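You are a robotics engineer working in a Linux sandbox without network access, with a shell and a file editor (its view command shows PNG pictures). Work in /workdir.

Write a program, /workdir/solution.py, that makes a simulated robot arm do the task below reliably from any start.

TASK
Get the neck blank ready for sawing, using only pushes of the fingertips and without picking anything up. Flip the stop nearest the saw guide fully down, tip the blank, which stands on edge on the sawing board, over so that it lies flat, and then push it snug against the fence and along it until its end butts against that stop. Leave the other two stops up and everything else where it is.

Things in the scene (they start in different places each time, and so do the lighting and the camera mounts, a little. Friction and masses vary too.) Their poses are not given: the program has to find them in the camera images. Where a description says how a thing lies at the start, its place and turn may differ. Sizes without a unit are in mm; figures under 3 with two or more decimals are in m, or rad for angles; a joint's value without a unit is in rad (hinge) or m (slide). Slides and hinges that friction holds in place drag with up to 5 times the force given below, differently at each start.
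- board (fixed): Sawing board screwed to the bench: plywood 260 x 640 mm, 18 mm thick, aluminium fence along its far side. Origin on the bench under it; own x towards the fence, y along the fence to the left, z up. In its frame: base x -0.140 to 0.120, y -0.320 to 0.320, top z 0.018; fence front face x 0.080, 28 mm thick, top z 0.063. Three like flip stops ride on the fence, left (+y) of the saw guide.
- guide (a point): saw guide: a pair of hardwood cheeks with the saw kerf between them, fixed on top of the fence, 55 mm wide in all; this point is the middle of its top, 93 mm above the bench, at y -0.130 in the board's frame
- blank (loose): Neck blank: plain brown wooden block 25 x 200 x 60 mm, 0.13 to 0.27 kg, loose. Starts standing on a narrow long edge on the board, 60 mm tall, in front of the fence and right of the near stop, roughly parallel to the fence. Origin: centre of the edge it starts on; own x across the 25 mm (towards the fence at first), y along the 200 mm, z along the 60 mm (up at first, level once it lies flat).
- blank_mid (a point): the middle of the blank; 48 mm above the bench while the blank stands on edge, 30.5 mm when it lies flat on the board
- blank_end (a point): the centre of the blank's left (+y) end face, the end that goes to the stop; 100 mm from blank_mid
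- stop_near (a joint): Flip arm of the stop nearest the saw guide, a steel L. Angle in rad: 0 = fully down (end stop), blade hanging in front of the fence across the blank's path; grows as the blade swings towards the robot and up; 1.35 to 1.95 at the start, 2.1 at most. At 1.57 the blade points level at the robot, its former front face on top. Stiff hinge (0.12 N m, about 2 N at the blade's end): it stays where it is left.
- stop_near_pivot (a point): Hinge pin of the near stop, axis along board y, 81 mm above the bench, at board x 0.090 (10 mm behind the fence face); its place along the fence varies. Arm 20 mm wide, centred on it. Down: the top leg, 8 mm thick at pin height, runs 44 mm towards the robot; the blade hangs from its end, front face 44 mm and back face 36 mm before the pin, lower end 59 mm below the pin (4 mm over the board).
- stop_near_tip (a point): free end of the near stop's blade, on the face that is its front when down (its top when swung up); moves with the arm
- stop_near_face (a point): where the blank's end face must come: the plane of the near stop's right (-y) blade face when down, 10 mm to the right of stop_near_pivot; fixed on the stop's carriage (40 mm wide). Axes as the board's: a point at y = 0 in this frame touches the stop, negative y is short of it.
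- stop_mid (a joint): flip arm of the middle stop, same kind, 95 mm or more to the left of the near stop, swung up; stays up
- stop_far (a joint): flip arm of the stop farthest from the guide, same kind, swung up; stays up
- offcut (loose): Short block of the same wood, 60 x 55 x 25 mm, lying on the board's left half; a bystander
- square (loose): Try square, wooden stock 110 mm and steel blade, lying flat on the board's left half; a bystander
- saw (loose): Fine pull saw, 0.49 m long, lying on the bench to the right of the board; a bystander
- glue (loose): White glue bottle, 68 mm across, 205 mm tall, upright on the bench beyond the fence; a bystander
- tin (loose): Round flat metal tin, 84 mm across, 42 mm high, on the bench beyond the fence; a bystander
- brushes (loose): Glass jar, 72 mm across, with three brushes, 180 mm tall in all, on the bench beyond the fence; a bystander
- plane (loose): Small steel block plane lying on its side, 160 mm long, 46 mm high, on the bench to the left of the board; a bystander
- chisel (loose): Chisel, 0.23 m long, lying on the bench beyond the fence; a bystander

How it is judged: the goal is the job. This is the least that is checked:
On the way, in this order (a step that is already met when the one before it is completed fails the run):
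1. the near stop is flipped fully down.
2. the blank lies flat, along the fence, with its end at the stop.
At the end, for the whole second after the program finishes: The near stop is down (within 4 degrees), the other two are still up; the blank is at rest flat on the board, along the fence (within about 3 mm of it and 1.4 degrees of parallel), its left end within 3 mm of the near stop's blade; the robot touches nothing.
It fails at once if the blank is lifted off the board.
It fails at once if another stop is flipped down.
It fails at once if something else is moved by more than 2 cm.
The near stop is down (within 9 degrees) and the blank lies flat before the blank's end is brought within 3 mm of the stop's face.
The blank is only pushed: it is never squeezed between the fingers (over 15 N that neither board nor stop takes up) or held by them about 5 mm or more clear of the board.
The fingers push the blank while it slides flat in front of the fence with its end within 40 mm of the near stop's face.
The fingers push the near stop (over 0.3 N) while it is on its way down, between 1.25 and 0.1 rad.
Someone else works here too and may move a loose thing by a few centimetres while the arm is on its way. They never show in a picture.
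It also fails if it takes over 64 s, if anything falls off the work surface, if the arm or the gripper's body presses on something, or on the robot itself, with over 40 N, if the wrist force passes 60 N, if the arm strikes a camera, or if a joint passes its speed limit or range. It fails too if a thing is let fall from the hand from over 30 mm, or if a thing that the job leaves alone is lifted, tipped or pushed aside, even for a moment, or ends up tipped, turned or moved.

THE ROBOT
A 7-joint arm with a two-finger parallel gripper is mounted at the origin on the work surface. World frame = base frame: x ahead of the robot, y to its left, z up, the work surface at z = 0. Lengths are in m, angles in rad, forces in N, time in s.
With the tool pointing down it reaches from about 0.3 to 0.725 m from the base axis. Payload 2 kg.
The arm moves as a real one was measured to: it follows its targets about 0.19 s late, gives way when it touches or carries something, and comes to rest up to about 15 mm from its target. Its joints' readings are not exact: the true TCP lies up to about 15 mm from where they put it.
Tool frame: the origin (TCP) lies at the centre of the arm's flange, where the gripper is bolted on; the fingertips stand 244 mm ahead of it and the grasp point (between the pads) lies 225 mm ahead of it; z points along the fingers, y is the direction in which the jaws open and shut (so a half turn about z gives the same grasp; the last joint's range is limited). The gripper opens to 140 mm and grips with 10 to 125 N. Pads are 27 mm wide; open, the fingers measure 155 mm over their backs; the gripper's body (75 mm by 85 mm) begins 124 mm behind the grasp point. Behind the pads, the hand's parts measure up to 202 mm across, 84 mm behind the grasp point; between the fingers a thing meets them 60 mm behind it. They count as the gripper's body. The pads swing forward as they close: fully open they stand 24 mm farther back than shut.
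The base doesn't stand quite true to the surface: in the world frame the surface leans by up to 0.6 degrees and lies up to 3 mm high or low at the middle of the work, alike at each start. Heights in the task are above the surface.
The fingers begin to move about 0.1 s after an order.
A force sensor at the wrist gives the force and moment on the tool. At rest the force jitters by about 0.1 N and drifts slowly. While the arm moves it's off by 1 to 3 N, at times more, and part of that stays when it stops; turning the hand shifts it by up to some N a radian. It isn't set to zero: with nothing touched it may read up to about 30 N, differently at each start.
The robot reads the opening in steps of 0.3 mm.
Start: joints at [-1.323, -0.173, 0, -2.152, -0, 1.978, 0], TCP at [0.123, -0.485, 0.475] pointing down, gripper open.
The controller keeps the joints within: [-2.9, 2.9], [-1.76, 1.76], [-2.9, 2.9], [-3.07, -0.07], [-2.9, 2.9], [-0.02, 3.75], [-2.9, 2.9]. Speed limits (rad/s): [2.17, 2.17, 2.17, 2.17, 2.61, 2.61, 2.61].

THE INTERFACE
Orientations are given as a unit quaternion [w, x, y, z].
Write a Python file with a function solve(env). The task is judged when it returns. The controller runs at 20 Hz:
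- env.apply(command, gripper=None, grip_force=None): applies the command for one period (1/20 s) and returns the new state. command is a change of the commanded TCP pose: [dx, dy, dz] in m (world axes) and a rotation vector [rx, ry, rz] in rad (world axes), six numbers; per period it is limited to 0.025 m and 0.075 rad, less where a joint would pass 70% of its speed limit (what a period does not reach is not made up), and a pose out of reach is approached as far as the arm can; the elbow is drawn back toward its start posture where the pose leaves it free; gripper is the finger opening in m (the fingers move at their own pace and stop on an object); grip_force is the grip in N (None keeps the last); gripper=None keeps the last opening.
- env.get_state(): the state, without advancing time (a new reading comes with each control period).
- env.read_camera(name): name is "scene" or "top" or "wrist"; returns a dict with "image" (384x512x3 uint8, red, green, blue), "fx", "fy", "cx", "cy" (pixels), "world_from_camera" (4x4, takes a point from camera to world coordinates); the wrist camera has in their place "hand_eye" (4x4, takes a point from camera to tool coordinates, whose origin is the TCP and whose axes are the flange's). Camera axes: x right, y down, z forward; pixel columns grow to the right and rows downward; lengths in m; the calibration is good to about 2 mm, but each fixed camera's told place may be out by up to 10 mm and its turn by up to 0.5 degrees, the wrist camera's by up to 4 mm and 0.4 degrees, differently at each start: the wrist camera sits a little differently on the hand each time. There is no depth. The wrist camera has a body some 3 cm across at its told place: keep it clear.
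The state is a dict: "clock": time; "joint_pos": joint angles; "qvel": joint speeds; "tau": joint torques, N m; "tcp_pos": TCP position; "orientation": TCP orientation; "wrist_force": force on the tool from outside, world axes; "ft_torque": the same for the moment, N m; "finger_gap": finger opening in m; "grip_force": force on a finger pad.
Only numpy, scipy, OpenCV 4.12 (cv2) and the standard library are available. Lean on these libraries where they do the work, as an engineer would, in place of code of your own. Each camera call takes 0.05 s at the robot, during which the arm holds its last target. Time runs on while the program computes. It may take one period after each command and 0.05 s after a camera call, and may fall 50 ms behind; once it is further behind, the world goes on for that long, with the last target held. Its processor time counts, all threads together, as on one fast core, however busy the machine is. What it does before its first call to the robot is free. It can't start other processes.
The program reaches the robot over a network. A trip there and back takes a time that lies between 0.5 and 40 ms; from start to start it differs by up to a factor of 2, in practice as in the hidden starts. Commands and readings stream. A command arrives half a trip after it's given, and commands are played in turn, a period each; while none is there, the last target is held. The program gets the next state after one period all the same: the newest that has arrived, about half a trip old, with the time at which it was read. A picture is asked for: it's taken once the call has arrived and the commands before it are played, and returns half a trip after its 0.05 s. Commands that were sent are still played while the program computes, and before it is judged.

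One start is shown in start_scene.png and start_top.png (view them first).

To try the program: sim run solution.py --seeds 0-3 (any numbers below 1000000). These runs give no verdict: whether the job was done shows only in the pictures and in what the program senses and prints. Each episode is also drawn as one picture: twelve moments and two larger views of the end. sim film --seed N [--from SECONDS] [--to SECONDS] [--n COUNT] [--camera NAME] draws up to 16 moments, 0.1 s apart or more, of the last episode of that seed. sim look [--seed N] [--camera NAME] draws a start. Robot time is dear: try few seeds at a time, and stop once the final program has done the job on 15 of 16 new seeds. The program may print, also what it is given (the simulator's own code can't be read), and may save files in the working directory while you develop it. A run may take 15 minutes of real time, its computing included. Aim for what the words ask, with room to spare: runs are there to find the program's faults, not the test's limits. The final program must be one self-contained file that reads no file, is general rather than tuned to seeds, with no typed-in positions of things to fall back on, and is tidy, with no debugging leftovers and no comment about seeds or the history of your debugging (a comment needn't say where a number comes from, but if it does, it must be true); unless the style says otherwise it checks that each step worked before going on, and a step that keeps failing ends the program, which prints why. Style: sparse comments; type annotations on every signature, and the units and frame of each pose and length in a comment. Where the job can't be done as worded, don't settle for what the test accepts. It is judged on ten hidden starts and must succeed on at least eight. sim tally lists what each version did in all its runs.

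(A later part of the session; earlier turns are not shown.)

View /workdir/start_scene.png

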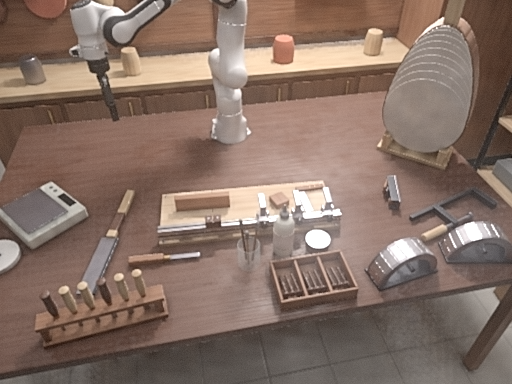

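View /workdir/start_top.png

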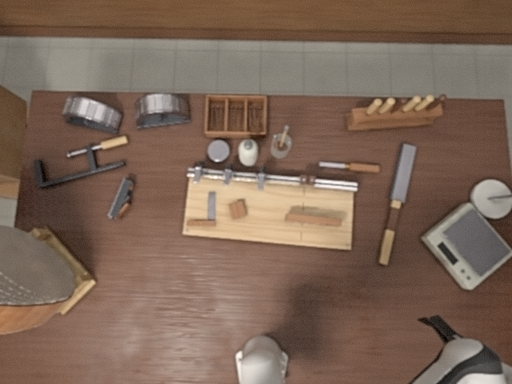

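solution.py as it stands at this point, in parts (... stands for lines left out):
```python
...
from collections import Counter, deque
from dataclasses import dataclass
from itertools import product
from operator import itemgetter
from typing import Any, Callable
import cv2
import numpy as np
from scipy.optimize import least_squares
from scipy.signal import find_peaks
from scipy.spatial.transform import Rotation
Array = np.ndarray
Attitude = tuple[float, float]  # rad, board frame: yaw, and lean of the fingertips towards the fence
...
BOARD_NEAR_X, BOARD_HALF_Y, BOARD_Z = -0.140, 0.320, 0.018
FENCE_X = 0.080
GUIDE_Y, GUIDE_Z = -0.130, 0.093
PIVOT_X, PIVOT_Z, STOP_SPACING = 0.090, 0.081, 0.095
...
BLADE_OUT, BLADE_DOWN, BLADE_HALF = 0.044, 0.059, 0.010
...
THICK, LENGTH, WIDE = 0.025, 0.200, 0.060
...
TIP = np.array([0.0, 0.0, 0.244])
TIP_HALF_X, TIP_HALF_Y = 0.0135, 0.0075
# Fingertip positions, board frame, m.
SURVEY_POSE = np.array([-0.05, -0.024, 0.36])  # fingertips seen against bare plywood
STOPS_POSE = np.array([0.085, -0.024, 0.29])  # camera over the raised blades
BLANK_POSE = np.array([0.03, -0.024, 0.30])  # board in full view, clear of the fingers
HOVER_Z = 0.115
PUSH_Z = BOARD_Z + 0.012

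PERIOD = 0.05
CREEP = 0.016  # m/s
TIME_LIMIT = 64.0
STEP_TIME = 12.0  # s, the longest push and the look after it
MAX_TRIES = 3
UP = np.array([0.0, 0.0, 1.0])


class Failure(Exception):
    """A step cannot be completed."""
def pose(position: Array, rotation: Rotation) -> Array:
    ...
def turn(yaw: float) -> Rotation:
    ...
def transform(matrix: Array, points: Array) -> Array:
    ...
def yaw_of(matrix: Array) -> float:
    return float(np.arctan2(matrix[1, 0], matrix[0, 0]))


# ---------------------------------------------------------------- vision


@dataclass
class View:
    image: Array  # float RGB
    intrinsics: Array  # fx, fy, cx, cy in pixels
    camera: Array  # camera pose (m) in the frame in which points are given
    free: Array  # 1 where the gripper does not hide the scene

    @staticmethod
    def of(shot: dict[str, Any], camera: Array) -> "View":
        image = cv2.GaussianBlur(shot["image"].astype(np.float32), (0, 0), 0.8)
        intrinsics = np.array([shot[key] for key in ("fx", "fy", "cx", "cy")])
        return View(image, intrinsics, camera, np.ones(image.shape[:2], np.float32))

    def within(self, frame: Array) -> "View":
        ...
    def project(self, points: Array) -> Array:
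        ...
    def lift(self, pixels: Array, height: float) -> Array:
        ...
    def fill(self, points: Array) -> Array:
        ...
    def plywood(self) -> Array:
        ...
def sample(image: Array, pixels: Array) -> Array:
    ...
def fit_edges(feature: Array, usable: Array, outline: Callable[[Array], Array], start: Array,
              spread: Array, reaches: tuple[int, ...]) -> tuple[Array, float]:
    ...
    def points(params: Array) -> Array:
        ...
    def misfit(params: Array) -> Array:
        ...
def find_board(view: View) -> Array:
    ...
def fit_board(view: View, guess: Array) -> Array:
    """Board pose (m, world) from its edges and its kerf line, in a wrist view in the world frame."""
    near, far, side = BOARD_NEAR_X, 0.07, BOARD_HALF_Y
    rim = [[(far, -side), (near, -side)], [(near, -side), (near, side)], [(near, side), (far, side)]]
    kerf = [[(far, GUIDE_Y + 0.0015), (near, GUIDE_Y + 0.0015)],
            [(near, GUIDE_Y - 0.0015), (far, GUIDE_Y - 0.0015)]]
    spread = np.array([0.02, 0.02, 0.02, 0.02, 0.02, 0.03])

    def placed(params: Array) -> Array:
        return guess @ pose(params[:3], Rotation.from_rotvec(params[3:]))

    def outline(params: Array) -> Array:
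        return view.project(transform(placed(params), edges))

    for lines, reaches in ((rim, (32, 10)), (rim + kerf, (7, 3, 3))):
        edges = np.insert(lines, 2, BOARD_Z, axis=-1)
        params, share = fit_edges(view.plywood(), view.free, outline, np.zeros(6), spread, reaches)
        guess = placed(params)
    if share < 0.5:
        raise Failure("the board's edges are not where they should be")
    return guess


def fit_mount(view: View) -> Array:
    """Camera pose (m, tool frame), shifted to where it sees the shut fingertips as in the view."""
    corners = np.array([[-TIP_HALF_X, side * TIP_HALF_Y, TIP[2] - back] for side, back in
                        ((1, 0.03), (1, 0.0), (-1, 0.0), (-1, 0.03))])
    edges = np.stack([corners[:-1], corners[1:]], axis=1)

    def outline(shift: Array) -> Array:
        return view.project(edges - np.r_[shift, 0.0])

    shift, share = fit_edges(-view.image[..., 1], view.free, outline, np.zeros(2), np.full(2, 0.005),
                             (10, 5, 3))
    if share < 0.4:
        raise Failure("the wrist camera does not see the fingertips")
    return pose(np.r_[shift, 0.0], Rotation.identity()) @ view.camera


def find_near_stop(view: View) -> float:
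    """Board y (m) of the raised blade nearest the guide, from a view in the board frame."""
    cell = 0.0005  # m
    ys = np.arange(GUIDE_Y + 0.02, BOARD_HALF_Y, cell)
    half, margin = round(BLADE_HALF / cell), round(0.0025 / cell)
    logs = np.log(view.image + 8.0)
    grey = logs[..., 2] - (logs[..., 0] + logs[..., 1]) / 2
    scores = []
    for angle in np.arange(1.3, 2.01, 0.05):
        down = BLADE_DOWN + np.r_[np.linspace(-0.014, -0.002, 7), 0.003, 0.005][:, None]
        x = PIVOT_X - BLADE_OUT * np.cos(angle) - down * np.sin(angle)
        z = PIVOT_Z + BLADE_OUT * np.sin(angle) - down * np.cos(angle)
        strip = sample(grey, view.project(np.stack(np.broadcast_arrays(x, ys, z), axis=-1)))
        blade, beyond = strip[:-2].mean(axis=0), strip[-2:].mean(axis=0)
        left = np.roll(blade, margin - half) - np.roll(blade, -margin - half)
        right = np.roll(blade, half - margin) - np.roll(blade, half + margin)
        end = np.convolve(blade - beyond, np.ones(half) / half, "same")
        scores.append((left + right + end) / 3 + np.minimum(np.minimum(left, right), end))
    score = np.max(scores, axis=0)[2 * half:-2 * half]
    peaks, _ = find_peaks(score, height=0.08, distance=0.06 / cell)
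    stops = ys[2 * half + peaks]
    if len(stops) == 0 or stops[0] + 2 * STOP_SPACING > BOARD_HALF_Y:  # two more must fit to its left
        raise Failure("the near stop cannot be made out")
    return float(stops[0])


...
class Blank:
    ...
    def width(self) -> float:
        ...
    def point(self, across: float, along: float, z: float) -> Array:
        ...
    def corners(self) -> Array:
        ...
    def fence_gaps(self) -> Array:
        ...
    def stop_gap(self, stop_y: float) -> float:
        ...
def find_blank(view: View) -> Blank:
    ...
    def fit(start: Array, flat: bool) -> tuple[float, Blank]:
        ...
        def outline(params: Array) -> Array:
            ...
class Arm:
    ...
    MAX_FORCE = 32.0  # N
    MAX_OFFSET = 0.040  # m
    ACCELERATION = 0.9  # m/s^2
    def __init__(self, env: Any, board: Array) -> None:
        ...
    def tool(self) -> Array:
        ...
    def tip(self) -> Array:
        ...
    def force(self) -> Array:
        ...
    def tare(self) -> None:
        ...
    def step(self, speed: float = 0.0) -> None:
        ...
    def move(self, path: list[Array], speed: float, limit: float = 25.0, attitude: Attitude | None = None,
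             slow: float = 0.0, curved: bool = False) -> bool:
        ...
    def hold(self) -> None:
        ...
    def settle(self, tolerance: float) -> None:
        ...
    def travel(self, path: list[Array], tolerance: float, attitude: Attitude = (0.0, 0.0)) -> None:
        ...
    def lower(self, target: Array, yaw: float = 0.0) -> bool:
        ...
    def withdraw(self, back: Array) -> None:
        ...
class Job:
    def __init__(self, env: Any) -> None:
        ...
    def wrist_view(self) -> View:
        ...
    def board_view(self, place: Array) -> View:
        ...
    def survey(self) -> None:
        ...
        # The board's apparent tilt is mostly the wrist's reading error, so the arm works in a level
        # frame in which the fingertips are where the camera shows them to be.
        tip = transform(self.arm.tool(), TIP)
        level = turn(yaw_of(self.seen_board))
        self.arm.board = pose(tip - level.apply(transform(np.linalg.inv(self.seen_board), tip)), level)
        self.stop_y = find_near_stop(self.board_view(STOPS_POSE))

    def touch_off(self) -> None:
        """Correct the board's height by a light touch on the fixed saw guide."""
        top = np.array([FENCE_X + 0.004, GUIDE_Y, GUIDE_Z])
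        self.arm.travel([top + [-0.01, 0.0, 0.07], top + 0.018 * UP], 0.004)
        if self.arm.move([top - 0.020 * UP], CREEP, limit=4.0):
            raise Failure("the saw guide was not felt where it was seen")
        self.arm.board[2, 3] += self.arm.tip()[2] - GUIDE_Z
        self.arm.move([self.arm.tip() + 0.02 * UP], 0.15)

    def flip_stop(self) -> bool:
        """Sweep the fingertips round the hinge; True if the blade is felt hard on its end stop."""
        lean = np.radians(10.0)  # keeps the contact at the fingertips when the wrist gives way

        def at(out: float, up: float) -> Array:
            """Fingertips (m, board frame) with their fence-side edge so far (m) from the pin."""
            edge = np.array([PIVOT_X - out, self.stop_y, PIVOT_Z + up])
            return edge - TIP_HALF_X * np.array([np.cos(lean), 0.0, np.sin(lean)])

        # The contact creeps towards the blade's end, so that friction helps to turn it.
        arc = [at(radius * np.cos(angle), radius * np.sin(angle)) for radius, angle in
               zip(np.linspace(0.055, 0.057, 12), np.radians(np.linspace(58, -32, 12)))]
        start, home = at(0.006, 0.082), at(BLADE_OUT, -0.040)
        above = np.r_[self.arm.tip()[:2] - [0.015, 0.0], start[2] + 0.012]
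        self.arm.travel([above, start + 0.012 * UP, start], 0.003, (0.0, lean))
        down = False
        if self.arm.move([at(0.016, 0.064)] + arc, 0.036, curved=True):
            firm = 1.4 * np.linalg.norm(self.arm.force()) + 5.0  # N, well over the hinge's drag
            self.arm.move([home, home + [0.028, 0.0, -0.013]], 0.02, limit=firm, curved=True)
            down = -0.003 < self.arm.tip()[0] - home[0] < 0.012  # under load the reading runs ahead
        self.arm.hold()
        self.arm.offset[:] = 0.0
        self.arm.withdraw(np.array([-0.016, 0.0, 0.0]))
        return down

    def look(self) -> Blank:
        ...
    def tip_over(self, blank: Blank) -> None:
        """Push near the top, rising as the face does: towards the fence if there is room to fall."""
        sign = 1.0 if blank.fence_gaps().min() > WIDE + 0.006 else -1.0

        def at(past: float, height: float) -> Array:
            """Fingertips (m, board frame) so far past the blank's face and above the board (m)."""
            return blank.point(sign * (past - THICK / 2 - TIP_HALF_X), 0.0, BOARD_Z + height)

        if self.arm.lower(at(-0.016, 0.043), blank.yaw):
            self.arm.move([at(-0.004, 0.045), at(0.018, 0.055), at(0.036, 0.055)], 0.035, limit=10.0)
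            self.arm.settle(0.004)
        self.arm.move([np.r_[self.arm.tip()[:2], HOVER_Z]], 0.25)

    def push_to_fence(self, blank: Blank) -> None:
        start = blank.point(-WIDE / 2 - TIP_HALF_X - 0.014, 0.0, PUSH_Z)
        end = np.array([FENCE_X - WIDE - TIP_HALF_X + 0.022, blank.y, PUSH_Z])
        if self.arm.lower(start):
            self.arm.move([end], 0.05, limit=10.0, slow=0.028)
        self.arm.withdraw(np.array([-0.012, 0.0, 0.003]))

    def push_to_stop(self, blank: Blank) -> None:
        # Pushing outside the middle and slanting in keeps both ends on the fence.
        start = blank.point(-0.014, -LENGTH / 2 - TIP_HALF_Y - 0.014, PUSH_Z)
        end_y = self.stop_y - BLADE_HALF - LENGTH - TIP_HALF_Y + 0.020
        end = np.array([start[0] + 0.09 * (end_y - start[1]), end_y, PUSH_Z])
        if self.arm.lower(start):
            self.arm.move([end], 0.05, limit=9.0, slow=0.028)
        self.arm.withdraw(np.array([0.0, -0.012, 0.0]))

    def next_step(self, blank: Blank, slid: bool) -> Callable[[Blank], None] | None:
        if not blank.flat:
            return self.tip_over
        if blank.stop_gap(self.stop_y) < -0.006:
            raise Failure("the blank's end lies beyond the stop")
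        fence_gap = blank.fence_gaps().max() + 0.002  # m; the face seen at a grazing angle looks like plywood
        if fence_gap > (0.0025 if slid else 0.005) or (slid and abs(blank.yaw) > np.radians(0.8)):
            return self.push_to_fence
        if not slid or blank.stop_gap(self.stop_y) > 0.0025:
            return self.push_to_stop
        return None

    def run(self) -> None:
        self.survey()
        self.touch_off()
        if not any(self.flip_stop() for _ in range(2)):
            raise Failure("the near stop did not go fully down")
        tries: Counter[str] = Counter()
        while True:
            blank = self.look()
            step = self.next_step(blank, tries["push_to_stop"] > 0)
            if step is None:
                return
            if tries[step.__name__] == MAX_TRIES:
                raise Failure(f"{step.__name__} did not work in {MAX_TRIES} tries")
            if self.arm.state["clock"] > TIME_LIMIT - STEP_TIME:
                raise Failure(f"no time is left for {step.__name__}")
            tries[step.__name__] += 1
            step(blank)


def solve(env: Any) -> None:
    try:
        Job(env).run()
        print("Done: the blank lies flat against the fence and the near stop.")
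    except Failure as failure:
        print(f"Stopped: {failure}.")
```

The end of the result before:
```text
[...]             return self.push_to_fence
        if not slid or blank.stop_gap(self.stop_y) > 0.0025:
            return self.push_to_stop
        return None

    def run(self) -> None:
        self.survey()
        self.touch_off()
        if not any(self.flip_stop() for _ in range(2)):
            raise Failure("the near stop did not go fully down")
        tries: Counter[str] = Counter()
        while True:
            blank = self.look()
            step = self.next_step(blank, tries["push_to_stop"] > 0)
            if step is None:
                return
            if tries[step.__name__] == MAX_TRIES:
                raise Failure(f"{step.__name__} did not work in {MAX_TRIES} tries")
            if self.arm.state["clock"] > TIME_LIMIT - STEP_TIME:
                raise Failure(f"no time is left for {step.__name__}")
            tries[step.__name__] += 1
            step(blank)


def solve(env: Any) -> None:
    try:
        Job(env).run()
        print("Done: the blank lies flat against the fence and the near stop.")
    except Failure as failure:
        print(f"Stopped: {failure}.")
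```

```bash
cd /workdir; python3 - <<'E'
exec(open('ed.py').read())
rep("""        raise Failure("the wrist camera does not see the fingertips")
""","""        return view.camera
""")
rep('''shifted to where it sees the shut fingertips as in the view."""''','''refined by the shut fingertips if the view shows them clearly."""''')
between("    def touch_off(","    def flip_stop(",'''    def touch_off(self) -> bool:
        """Correct the board's height by a light touch on the fixed saw guide; True if it was felt."""
        top = np.array([FENCE_X + 0.004, GUIDE_Y, GUIDE_Z])  # m, board frame
        self.arm.travel([top + [-0.01, 0.0, 0.07], top + 0.018 * UP], 0.004)
        self.arm.move([top - 0.025 * UP], CREEP, limit=4.0)
        error = self.arm.tip()[2] - GUIDE_Z  # m
        felt = abs(error) < 0.013
        if felt:
            self.arm.board[2, 3] += error
        self.arm.move([self.arm.tip() + 0.02 * UP], 0.15)
        return felt

''')
rep("""        self.touch_off()
""","""        if not any(self.touch_off() for _ in range(2)):
            raise Failure("the saw guide was not felt where it was seen")
""")
rep("def run(self) -> None:\n","def run(self) -> Blank:\n        \"\"\"Do the job; returns the blank as it is last seen.\"\"\"\n")
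rep("            if step is None:\n                return\n","            if step is None:\n                return blank\n")
between("    try:\n        Job(env)","    except Failure as failure",'''    try:
        job = Job(env)
        blank = job.run()
        print(f"Done: the blank lies at the fence, {np.degrees(blank.yaw):.1f} degrees from parallel, "
              f"{1000 * blank.stop_gap(job.stop_y):.1f} mm from the near stop.")
''')
rep("""    def of(shot: dict[str, Any], camera: Array) -> "View":
""","""    def of(shot: dict[str, Any], camera: Array) -> "View":
        \"\"\"View from a picture and the camera's pose (m), whose frame becomes the view's frame.\"\"\"
""")
rep("    near, far, side = BOARD_NEAR_X, 0.07, BOARD_HALF_Y\n","    near, far, side = BOARD_NEAR_X, 0.07, BOARD_HALF_Y  # m, board frame\n")
rep("0.02, 0.02, 0.03])\n","0.02, 0.02, 0.03])  # shift (m) and turn (rad), board frame\n")
rep("    corners = np.array([[-TIP_HALF_X","    # Outline of the fingertips' edge that faces the camera, m, tool frame.\n    corners = np.array([[-TIP_HALF_X")
rep("    for angle in np.arange(1.3, 2.01, 0.05):\n","    for angle in np.arange(1.3, 2.01, 0.05):\n        # Lines across the blade's last stretch, and two just beyond its end; m, board frame.\n")
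rep("""    def push_to_fence(self, blank: Blank) -> None:
""","""    def push_to_fence(self, blank: Blank) -> None:
        \"\"\"Push the long side from start towards end (m, board frame) until the fence is felt.\"\"\"
""")
rep("""    def push_to_stop(self, blank: Blank) -> None:
""","""    def push_to_stop(self, blank: Blank) -> None:
        \"\"\"Push the right end from start towards end (m, board frame) until the stop is felt.\"\"\"
""")
rep("""Callable[[Blank], None] | None:
""","""Callable[[Blank], None] | None:
        \"\"\"The push that the blank needs next, if any; gaps are in m, board frame.\"\"\"
""")
rep("# The contact creeps towards the blade's end, so that friction helps to turn it.","# Path in m, board frame. Its radius leaves the contact room to creep towards the blade's end.")
rep("TIME_LIMIT = 64.0\n","TIME_LIMIT = 64.0  # s\n"); rep("PERIOD = 0.05\n","PERIOD = 0.05  # s\n")
save()
E
sed 's/> WIDE + 0.006 else/> 1.0 else/' solution.py | cat - dbg_tail.py > dbg.py; sim run dbg.py --seeds 24
```

```text
seed 24: ran (48.55 s, 0.32 s of it while the program computed)
  peaks (forces smoothed over 0.04 s; joint_speed as a share of its limit): {'wrist_N': 11.95, 'joint_speed': 0.47}
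  printed:
    2.9 mount [ 2.9 -1.6  0. ]
    2.9 board [560.6 -56.8   3.2] [-1.65, -0.33, -0.37]
    4.5 board [560.6 -56.    0.3] [-1.78, -0.41, -0.47]
    4.5 stop 25.5
    7.5   contact [  85.8 -130.4   94.2] [-0.2  0.5  1.1]
    14.7   contact [35.6 25.4 30.6] [-8.4  0.2 -1.2]
    18.2 blank -53.9 -173.0 yaw -5.61 flat 0 gaps [131.2 111.7] 89.0
    25.7 blank -96.0 -169.0 yaw -5.89 flat 1 gaps [156.4 135.9] 85.0
    33.8   contact [   7.8 -170.2   30. ] [-9.5 -2.3  5.3]
    37.1 blank 50.9 -173.2 yaw 0.06 flat 1 gaps [-1.  -0.8] 88.7
    44.3   contact [  45.3 -192.3   30.4] [-2.3 -8.  -0.1]
    47.2 blank 51.4 -83.7 yaw -0.29 flat 1 gaps [-0.9 -1.9] -0.8
    Done: the blank lies at the fence, -0.3 degrees from parallel, -0.8 mm from the near stop.
seed 24 drawn, picture: /workdir/pics/film_11_24.png
1 run
```

```bash
cd /workdir; sim run solution.py --seeds 100-107
```

```text
seed 100: ran (43.77 s, 0.3 s of it while the program computed)
  peaks (forces smoothed over 0.04 s; joint_speed as a share of its limit): {'wrist_N': 12.44, 'joint_speed': 0.46}
  printed:
    Done: the blank lies at the fence, -0.1 degrees from parallel, -0.6 mm from the near stop.
seed 101: ran (44.01 s, 0.33 s of it while the program computed)
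  peaks (forces smoothed over 0.04 s; joint_speed as a share of its limit): {'wrist_N': 13.13, 'joint_speed': 0.45}
  printed:
    Done: the blank lies at the fence, 0.1 degrees from parallel, -1.9 mm from the near stop.
seed 102: ran (44.43 s, 0.32 s of it while the program computed)
  peaks (forces smoothed over 0.04 s; joint_speed as a share of its limit): {'wrist_N': 13.18, 'joint_speed': 0.47}
  printed:
    Done: the blank lies at the fence, 0.1 degrees from parallel, -1.3 mm from the near stop.
seed 103: ran (45.89 s, 0.32 s of it while the program computed)
  peaks (forces smoothed over 0.04 s; joint_speed as a share of its limit): {'wrist_N': 11.64, 'joint_speed': 0.47}
  printed:
    Done: the blank lies at the fence, 0.0 degrees from parallel, 0.3 mm from the near stop.
seed 104: ran (46.5 s, 0.28 s of it while the program computed)
  peaks (forces smoothed over 0.04 s; joint_speed as a share of its limit): {'wrist_N': 13.67, 'joint_speed': 0.45}
  printed:
    Done: the blank lies at the fence, 0.4 degrees from parallel, -1.8 mm from the near stop.
seed 105: ran (45.72 s, 0.28 s of it while the program computed)
  peaks (forces smoothed over 0.04 s; joint_speed as a share of its limit): {'wrist_N': 18.76, 'joint_speed': 0.46}
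  printed:
    Done: the blank lies at the fence, -0.2 degrees from parallel, -0.1 mm from the near stop.
seed 106: ran (45.01 s, 0.33 s of it while the program computed)
  peaks (forces smoothed over 0.04 s; joint_speed as a share of its limit): {'wrist_N': 18.53, 'joint_speed': 0.48}
  printed:
    Done: the blank lies at the fence, -0.5 degrees from parallel, -0.3 mm from the near stop.
seed 107: ran (44.2 s, 0.33 s of it while the program computed)
  peaks (forces smoothed over 0.04 s; joint_speed as a share of its limit): {'wrist_N': 11.29, 'joint_speed': 0.48}
  printed:
    Done: the blank lies at the fence, -0.4 degrees from parallel, -0.1 mm from the near stop.
seed 100 drawn, picture: /workdir/pics/film_19_100.png
seed 101 drawn, picture: /workdir/pics/film_19_101.png
seed 102 drawn, picture: /workdir/pics/film_19_102.png
seed 103 drawn, picture: /workdir/pics/film_19_103.png
seed 104 drawn, picture: /workdir/pics/film_19_104.png
seed 105 drawn, picture: /workdir/pics/film_19_105.png
seed 106 drawn, picture: /workdir/pics/film_19_106.png
seed 107 drawn, picture: /workdir/pics/film_19_107.png
8 run
```

```bash
cd /workdir; cat > mont.py <<'E'
import cv2,numpy as np,glob,sys
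t=[cv2.imread(glob.glob(f'pics/film_*_{s}.png')[-1])[675:985,:600] for s in range(int(sys.argv[1]),int(sys.argv[1])+8)]
t=[cv2.resize(x,None,fx=1.3,fy=1.3,interpolation=cv2.INTER_CUBIC) for x in t]
cv2.imwrite('m.png',np.vstack([np.hstack(t[i:i+2]) for i in range(0,8,2)]))
E
python3 mont.py 100; sim film --seed 105 --from 9.5 --to 16.5 --n 12 --camera scene;  sim film --seed 105 --from 21 --to 24.5 --n 12 --camera wrist
```

View /workdir/m.png

```text
picture: /workdir/pics/part_0_105.png
picture: /workdir/pics/part_1_105.png
```

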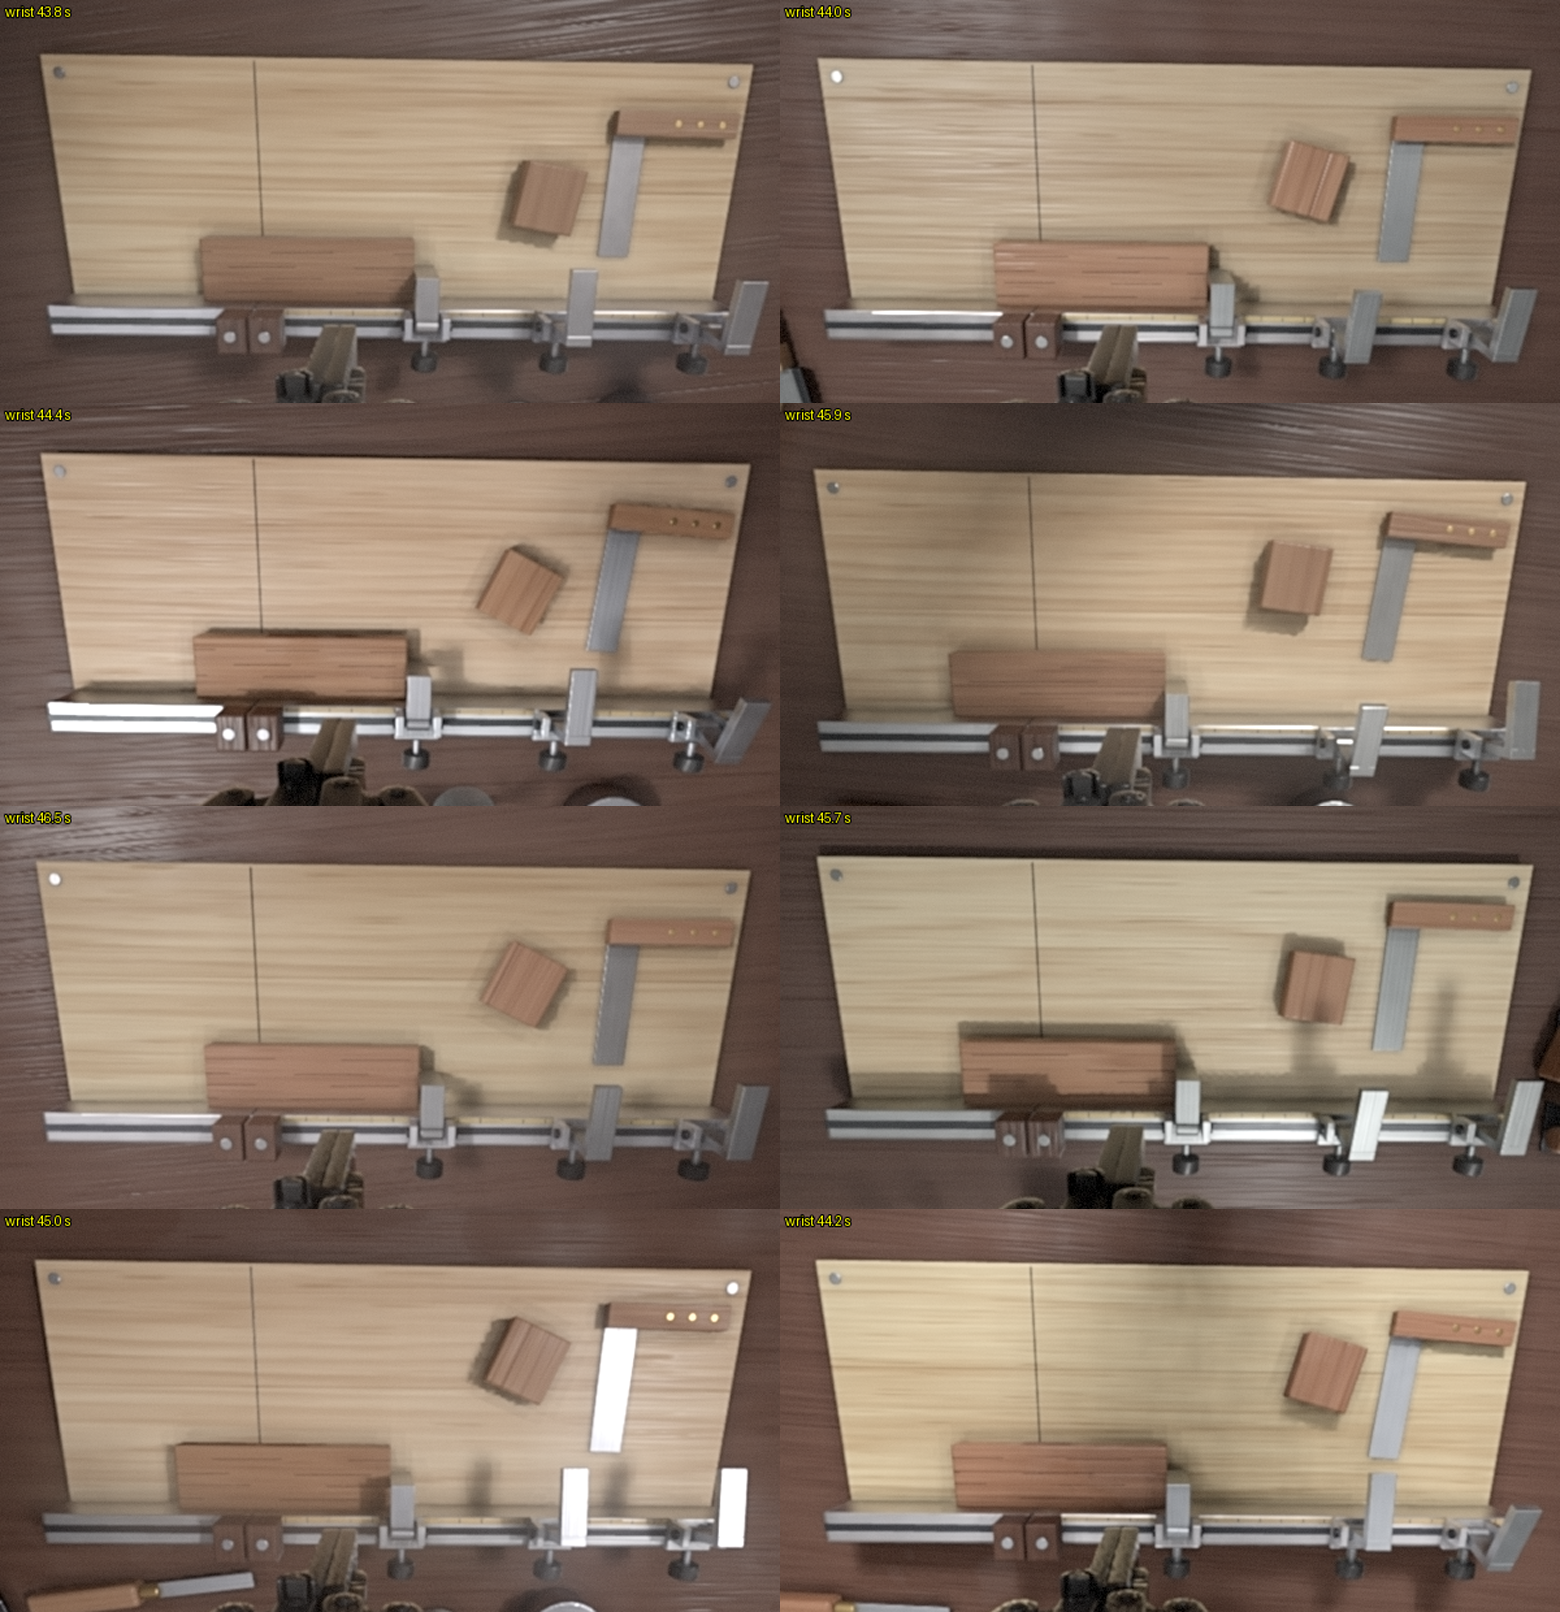

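View /workdir/pics/part_0_105.png

View /workdir/pics/part_1_105.png

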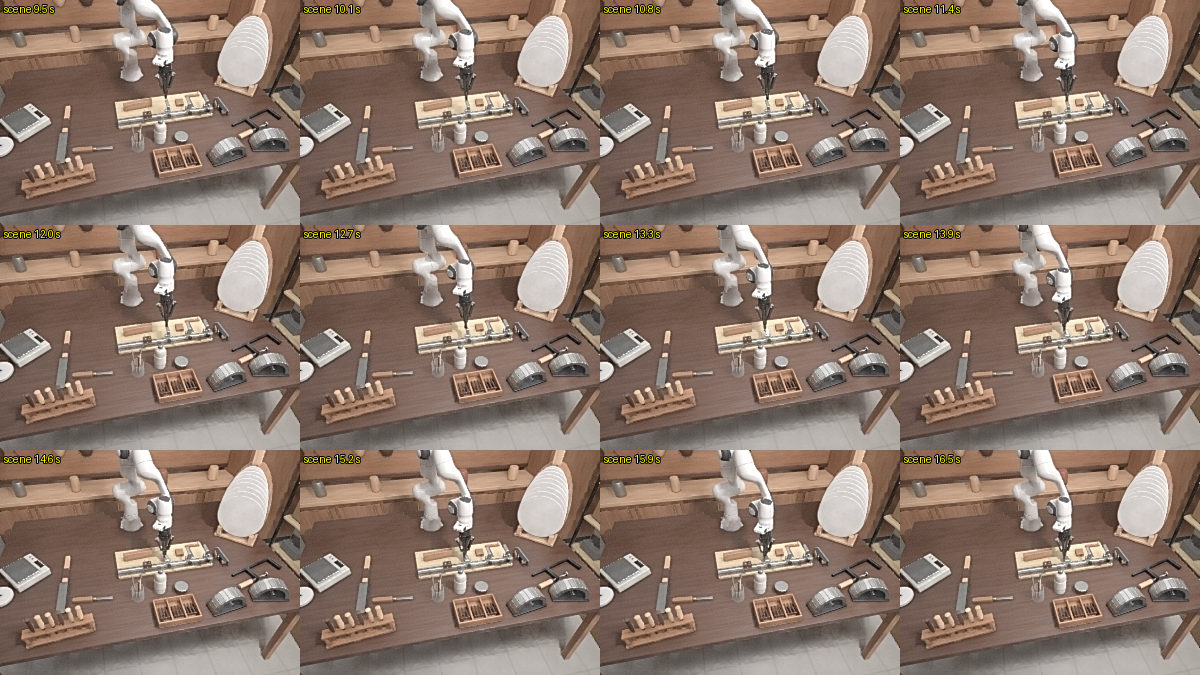

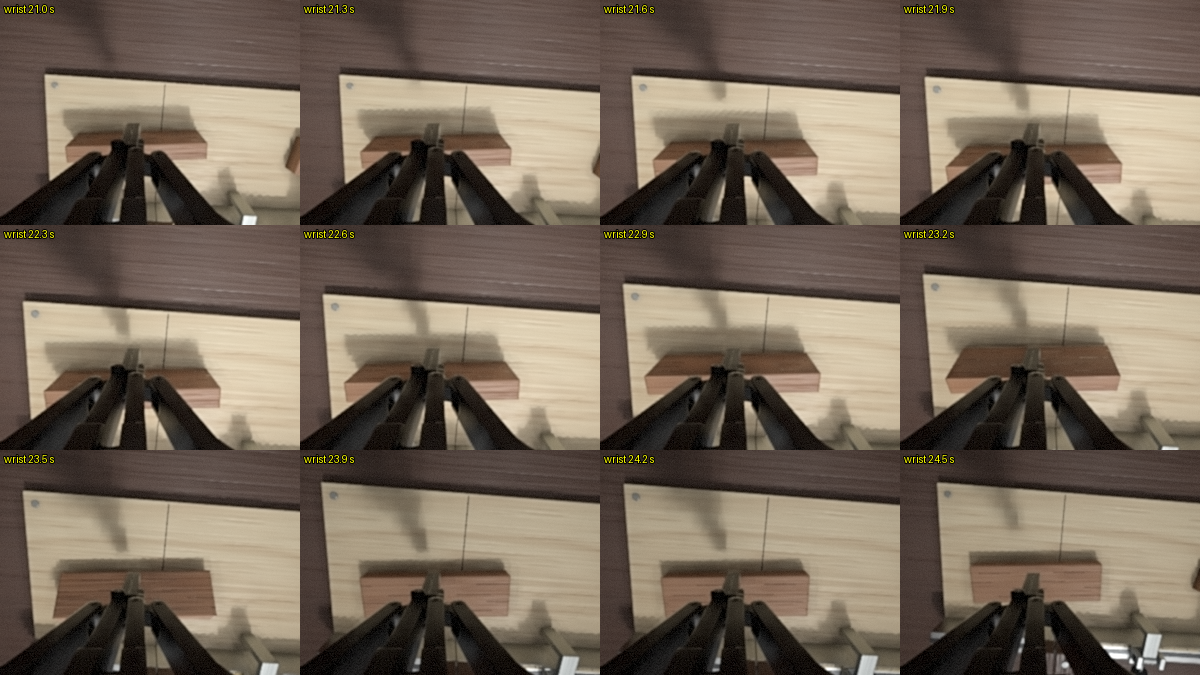

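```bash
cd /workdir; sim run solution.py --seeds 108-115 | grep -v drawn; python3 mont.py 108; sim tally
```

View /workdir/m.png

```text
seed 108: ran (43.78 s, 0.34 s of it while the program computed)
  peaks (forces smoothed over 0.04 s; joint_speed as a share of its limit): {'wrist_N': 12.61, 'joint_speed': 0.47}
  printed:
    Done: the blank lies at the fence, -0.7 degrees from parallel, -0.2 mm from the near stop.
seed 109: ran (45.44 s, 0.34 s of it while the program computed)
  peaks (forces smoothed over 0.04 s; joint_speed as a share of its limit): {'wrist_N': 14.9, 'joint_speed': 0.47}
  printed:
    Done: the blank lies at the fence, -0.0 degrees from parallel, -1.3 mm from the near stop.
seed 110: ran (47.32 s, 0.35 s of it while the program computed)
  peaks (forces smoothed over 0.04 s; joint_speed as a share of its limit): {'wrist_N': 11.97, 'joint_speed': 0.46}
  printed:
    Done: the blank lies at the fence, -0.2 degrees from parallel, -0.8 mm from the near stop.
seed 111: ran (44.46 s, 0.33 s of it while the program computed)
  peaks (forces smoothed over 0.04 s; joint_speed as a share of its limit): {'wrist_N': 12.01, 'joint_speed': 0.47}
  printed:
    Done: the blank lies at the fence, 0.5 degrees from parallel, -0.6 mm from the near stop.
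seed 112: ran (44.97 s, 0.33 s of it while the program computed)
  peaks (forces smoothed over 0.04 s; joint_speed as a share of its limit): {'wrist_N': 12.51, 'joint_speed': 0.47}
  printed:
    Done: the blank lies at the fence, 0.3 degrees from parallel, -0.1 mm from the near stop.
seed 113: ran (44.5 s, 0.28 s of it while the program computed)
  peaks (forces smoothed over 0.04 s; joint_speed as a share of its limit): {'wrist_N': 13.67, 'joint_speed': 0.45}
  printed:
    Done: the blank lies at the fence, 0.1 degrees from parallel, -2.1 mm from the near stop.
seed 114: ran (45.88 s, 0.33 s of it while the program computed)
  peaks (forces smoothed over 0.04 s; joint_speed as a share of its limit): {'wrist_N': 11.08, 'joint_speed': 0.46}
  printed:
    Done: the blank lies at the fence, 0.5 degrees from parallel, -0.6 mm from the near stop.
seed 115: ran (44.16 s, 0.34 s of it while the program computed)
  peaks (forces smoothed over 0.04 s; joint_speed as a share of its limit): {'wrist_N': 13.36, 'joint_speed': 0.48}
  printed:
    Done: the blank lies at the fence, -0.3 degrees from parallel, -0.2 mm from the near stop.
8 run
version 1, p0.py: 1 runs, on seeds 1; peak wrist force 0 N, highest fall 0 mm, largest shift of a thing to be left alone 0 mm
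version 2, ex.py: 1 runs, on seeds 1; peak wrist force 10 N, highest fall 0 mm, largest shift of a thing to be left alone 0 mm
version 3, dbg.py: 1 runs, on seeds 1; peak wrist force 18 N, highest fall 0 mm, largest shift of a thing to be left alone 0 mm
version 4, dbg.py: 3 runs, on seeds 9-11; peak wrist force 20 N, highest fall 0 mm, largest shift of a thing to be left alone 0 mm
version 5, dbg.py: 4 runs, on seeds 20-23; peak wrist force 17 N, highest fall 0 mm, largest shift of a thing to be left alone 0 mm
version 6, dbg.py: 1 runs, on seeds 24; peak wrist force 12 N, highest fall 0 mm, largest shift of a thing to be left alone 0 mm
version 7, solution.py as it stands: 16 runs, on seeds 100-115; peak wrist force 19 N, highest fall 0 mm, largest shift of a thing to be left alone 0 mm
```

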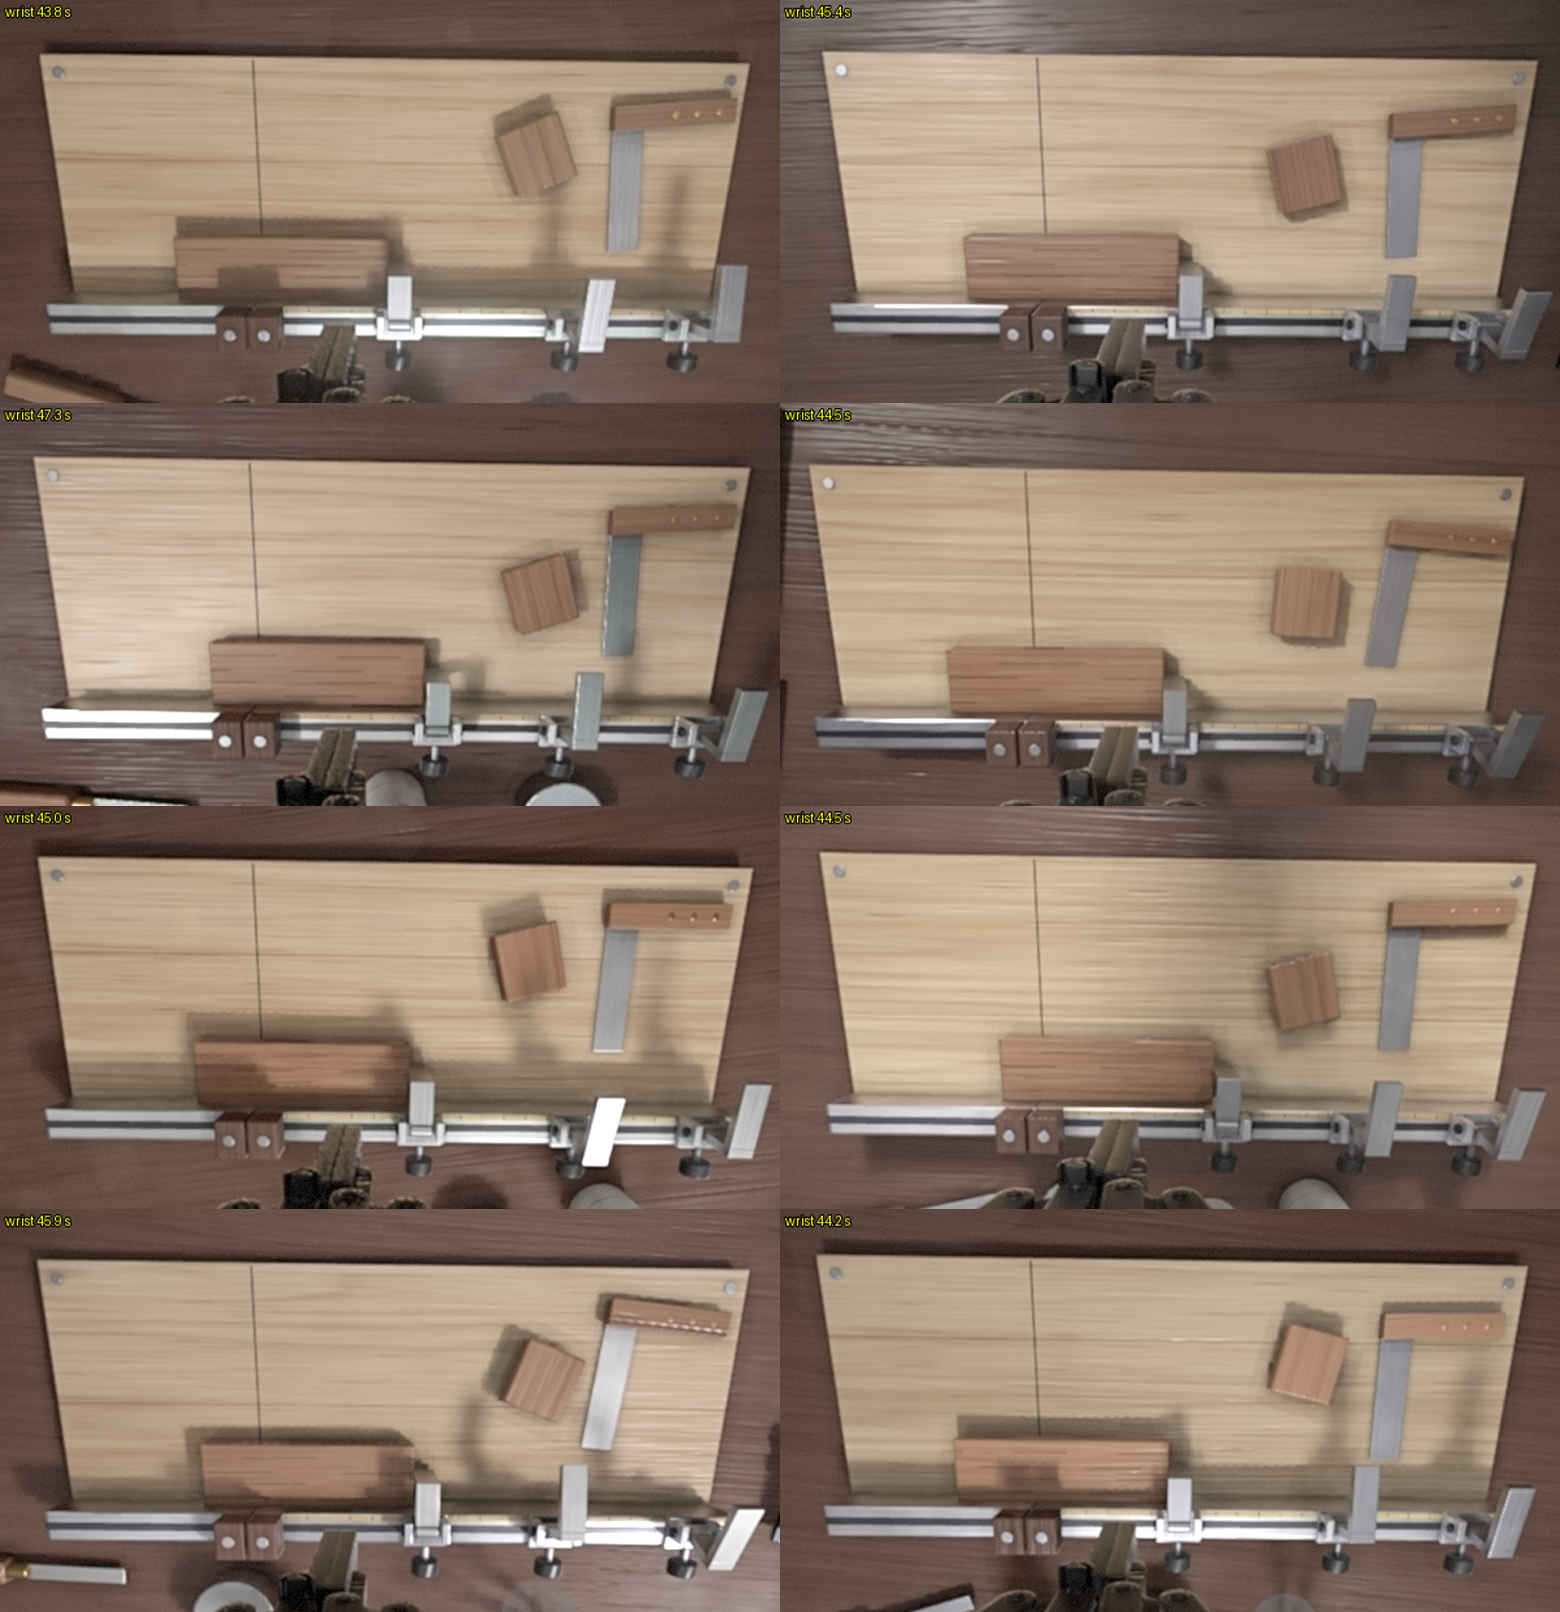

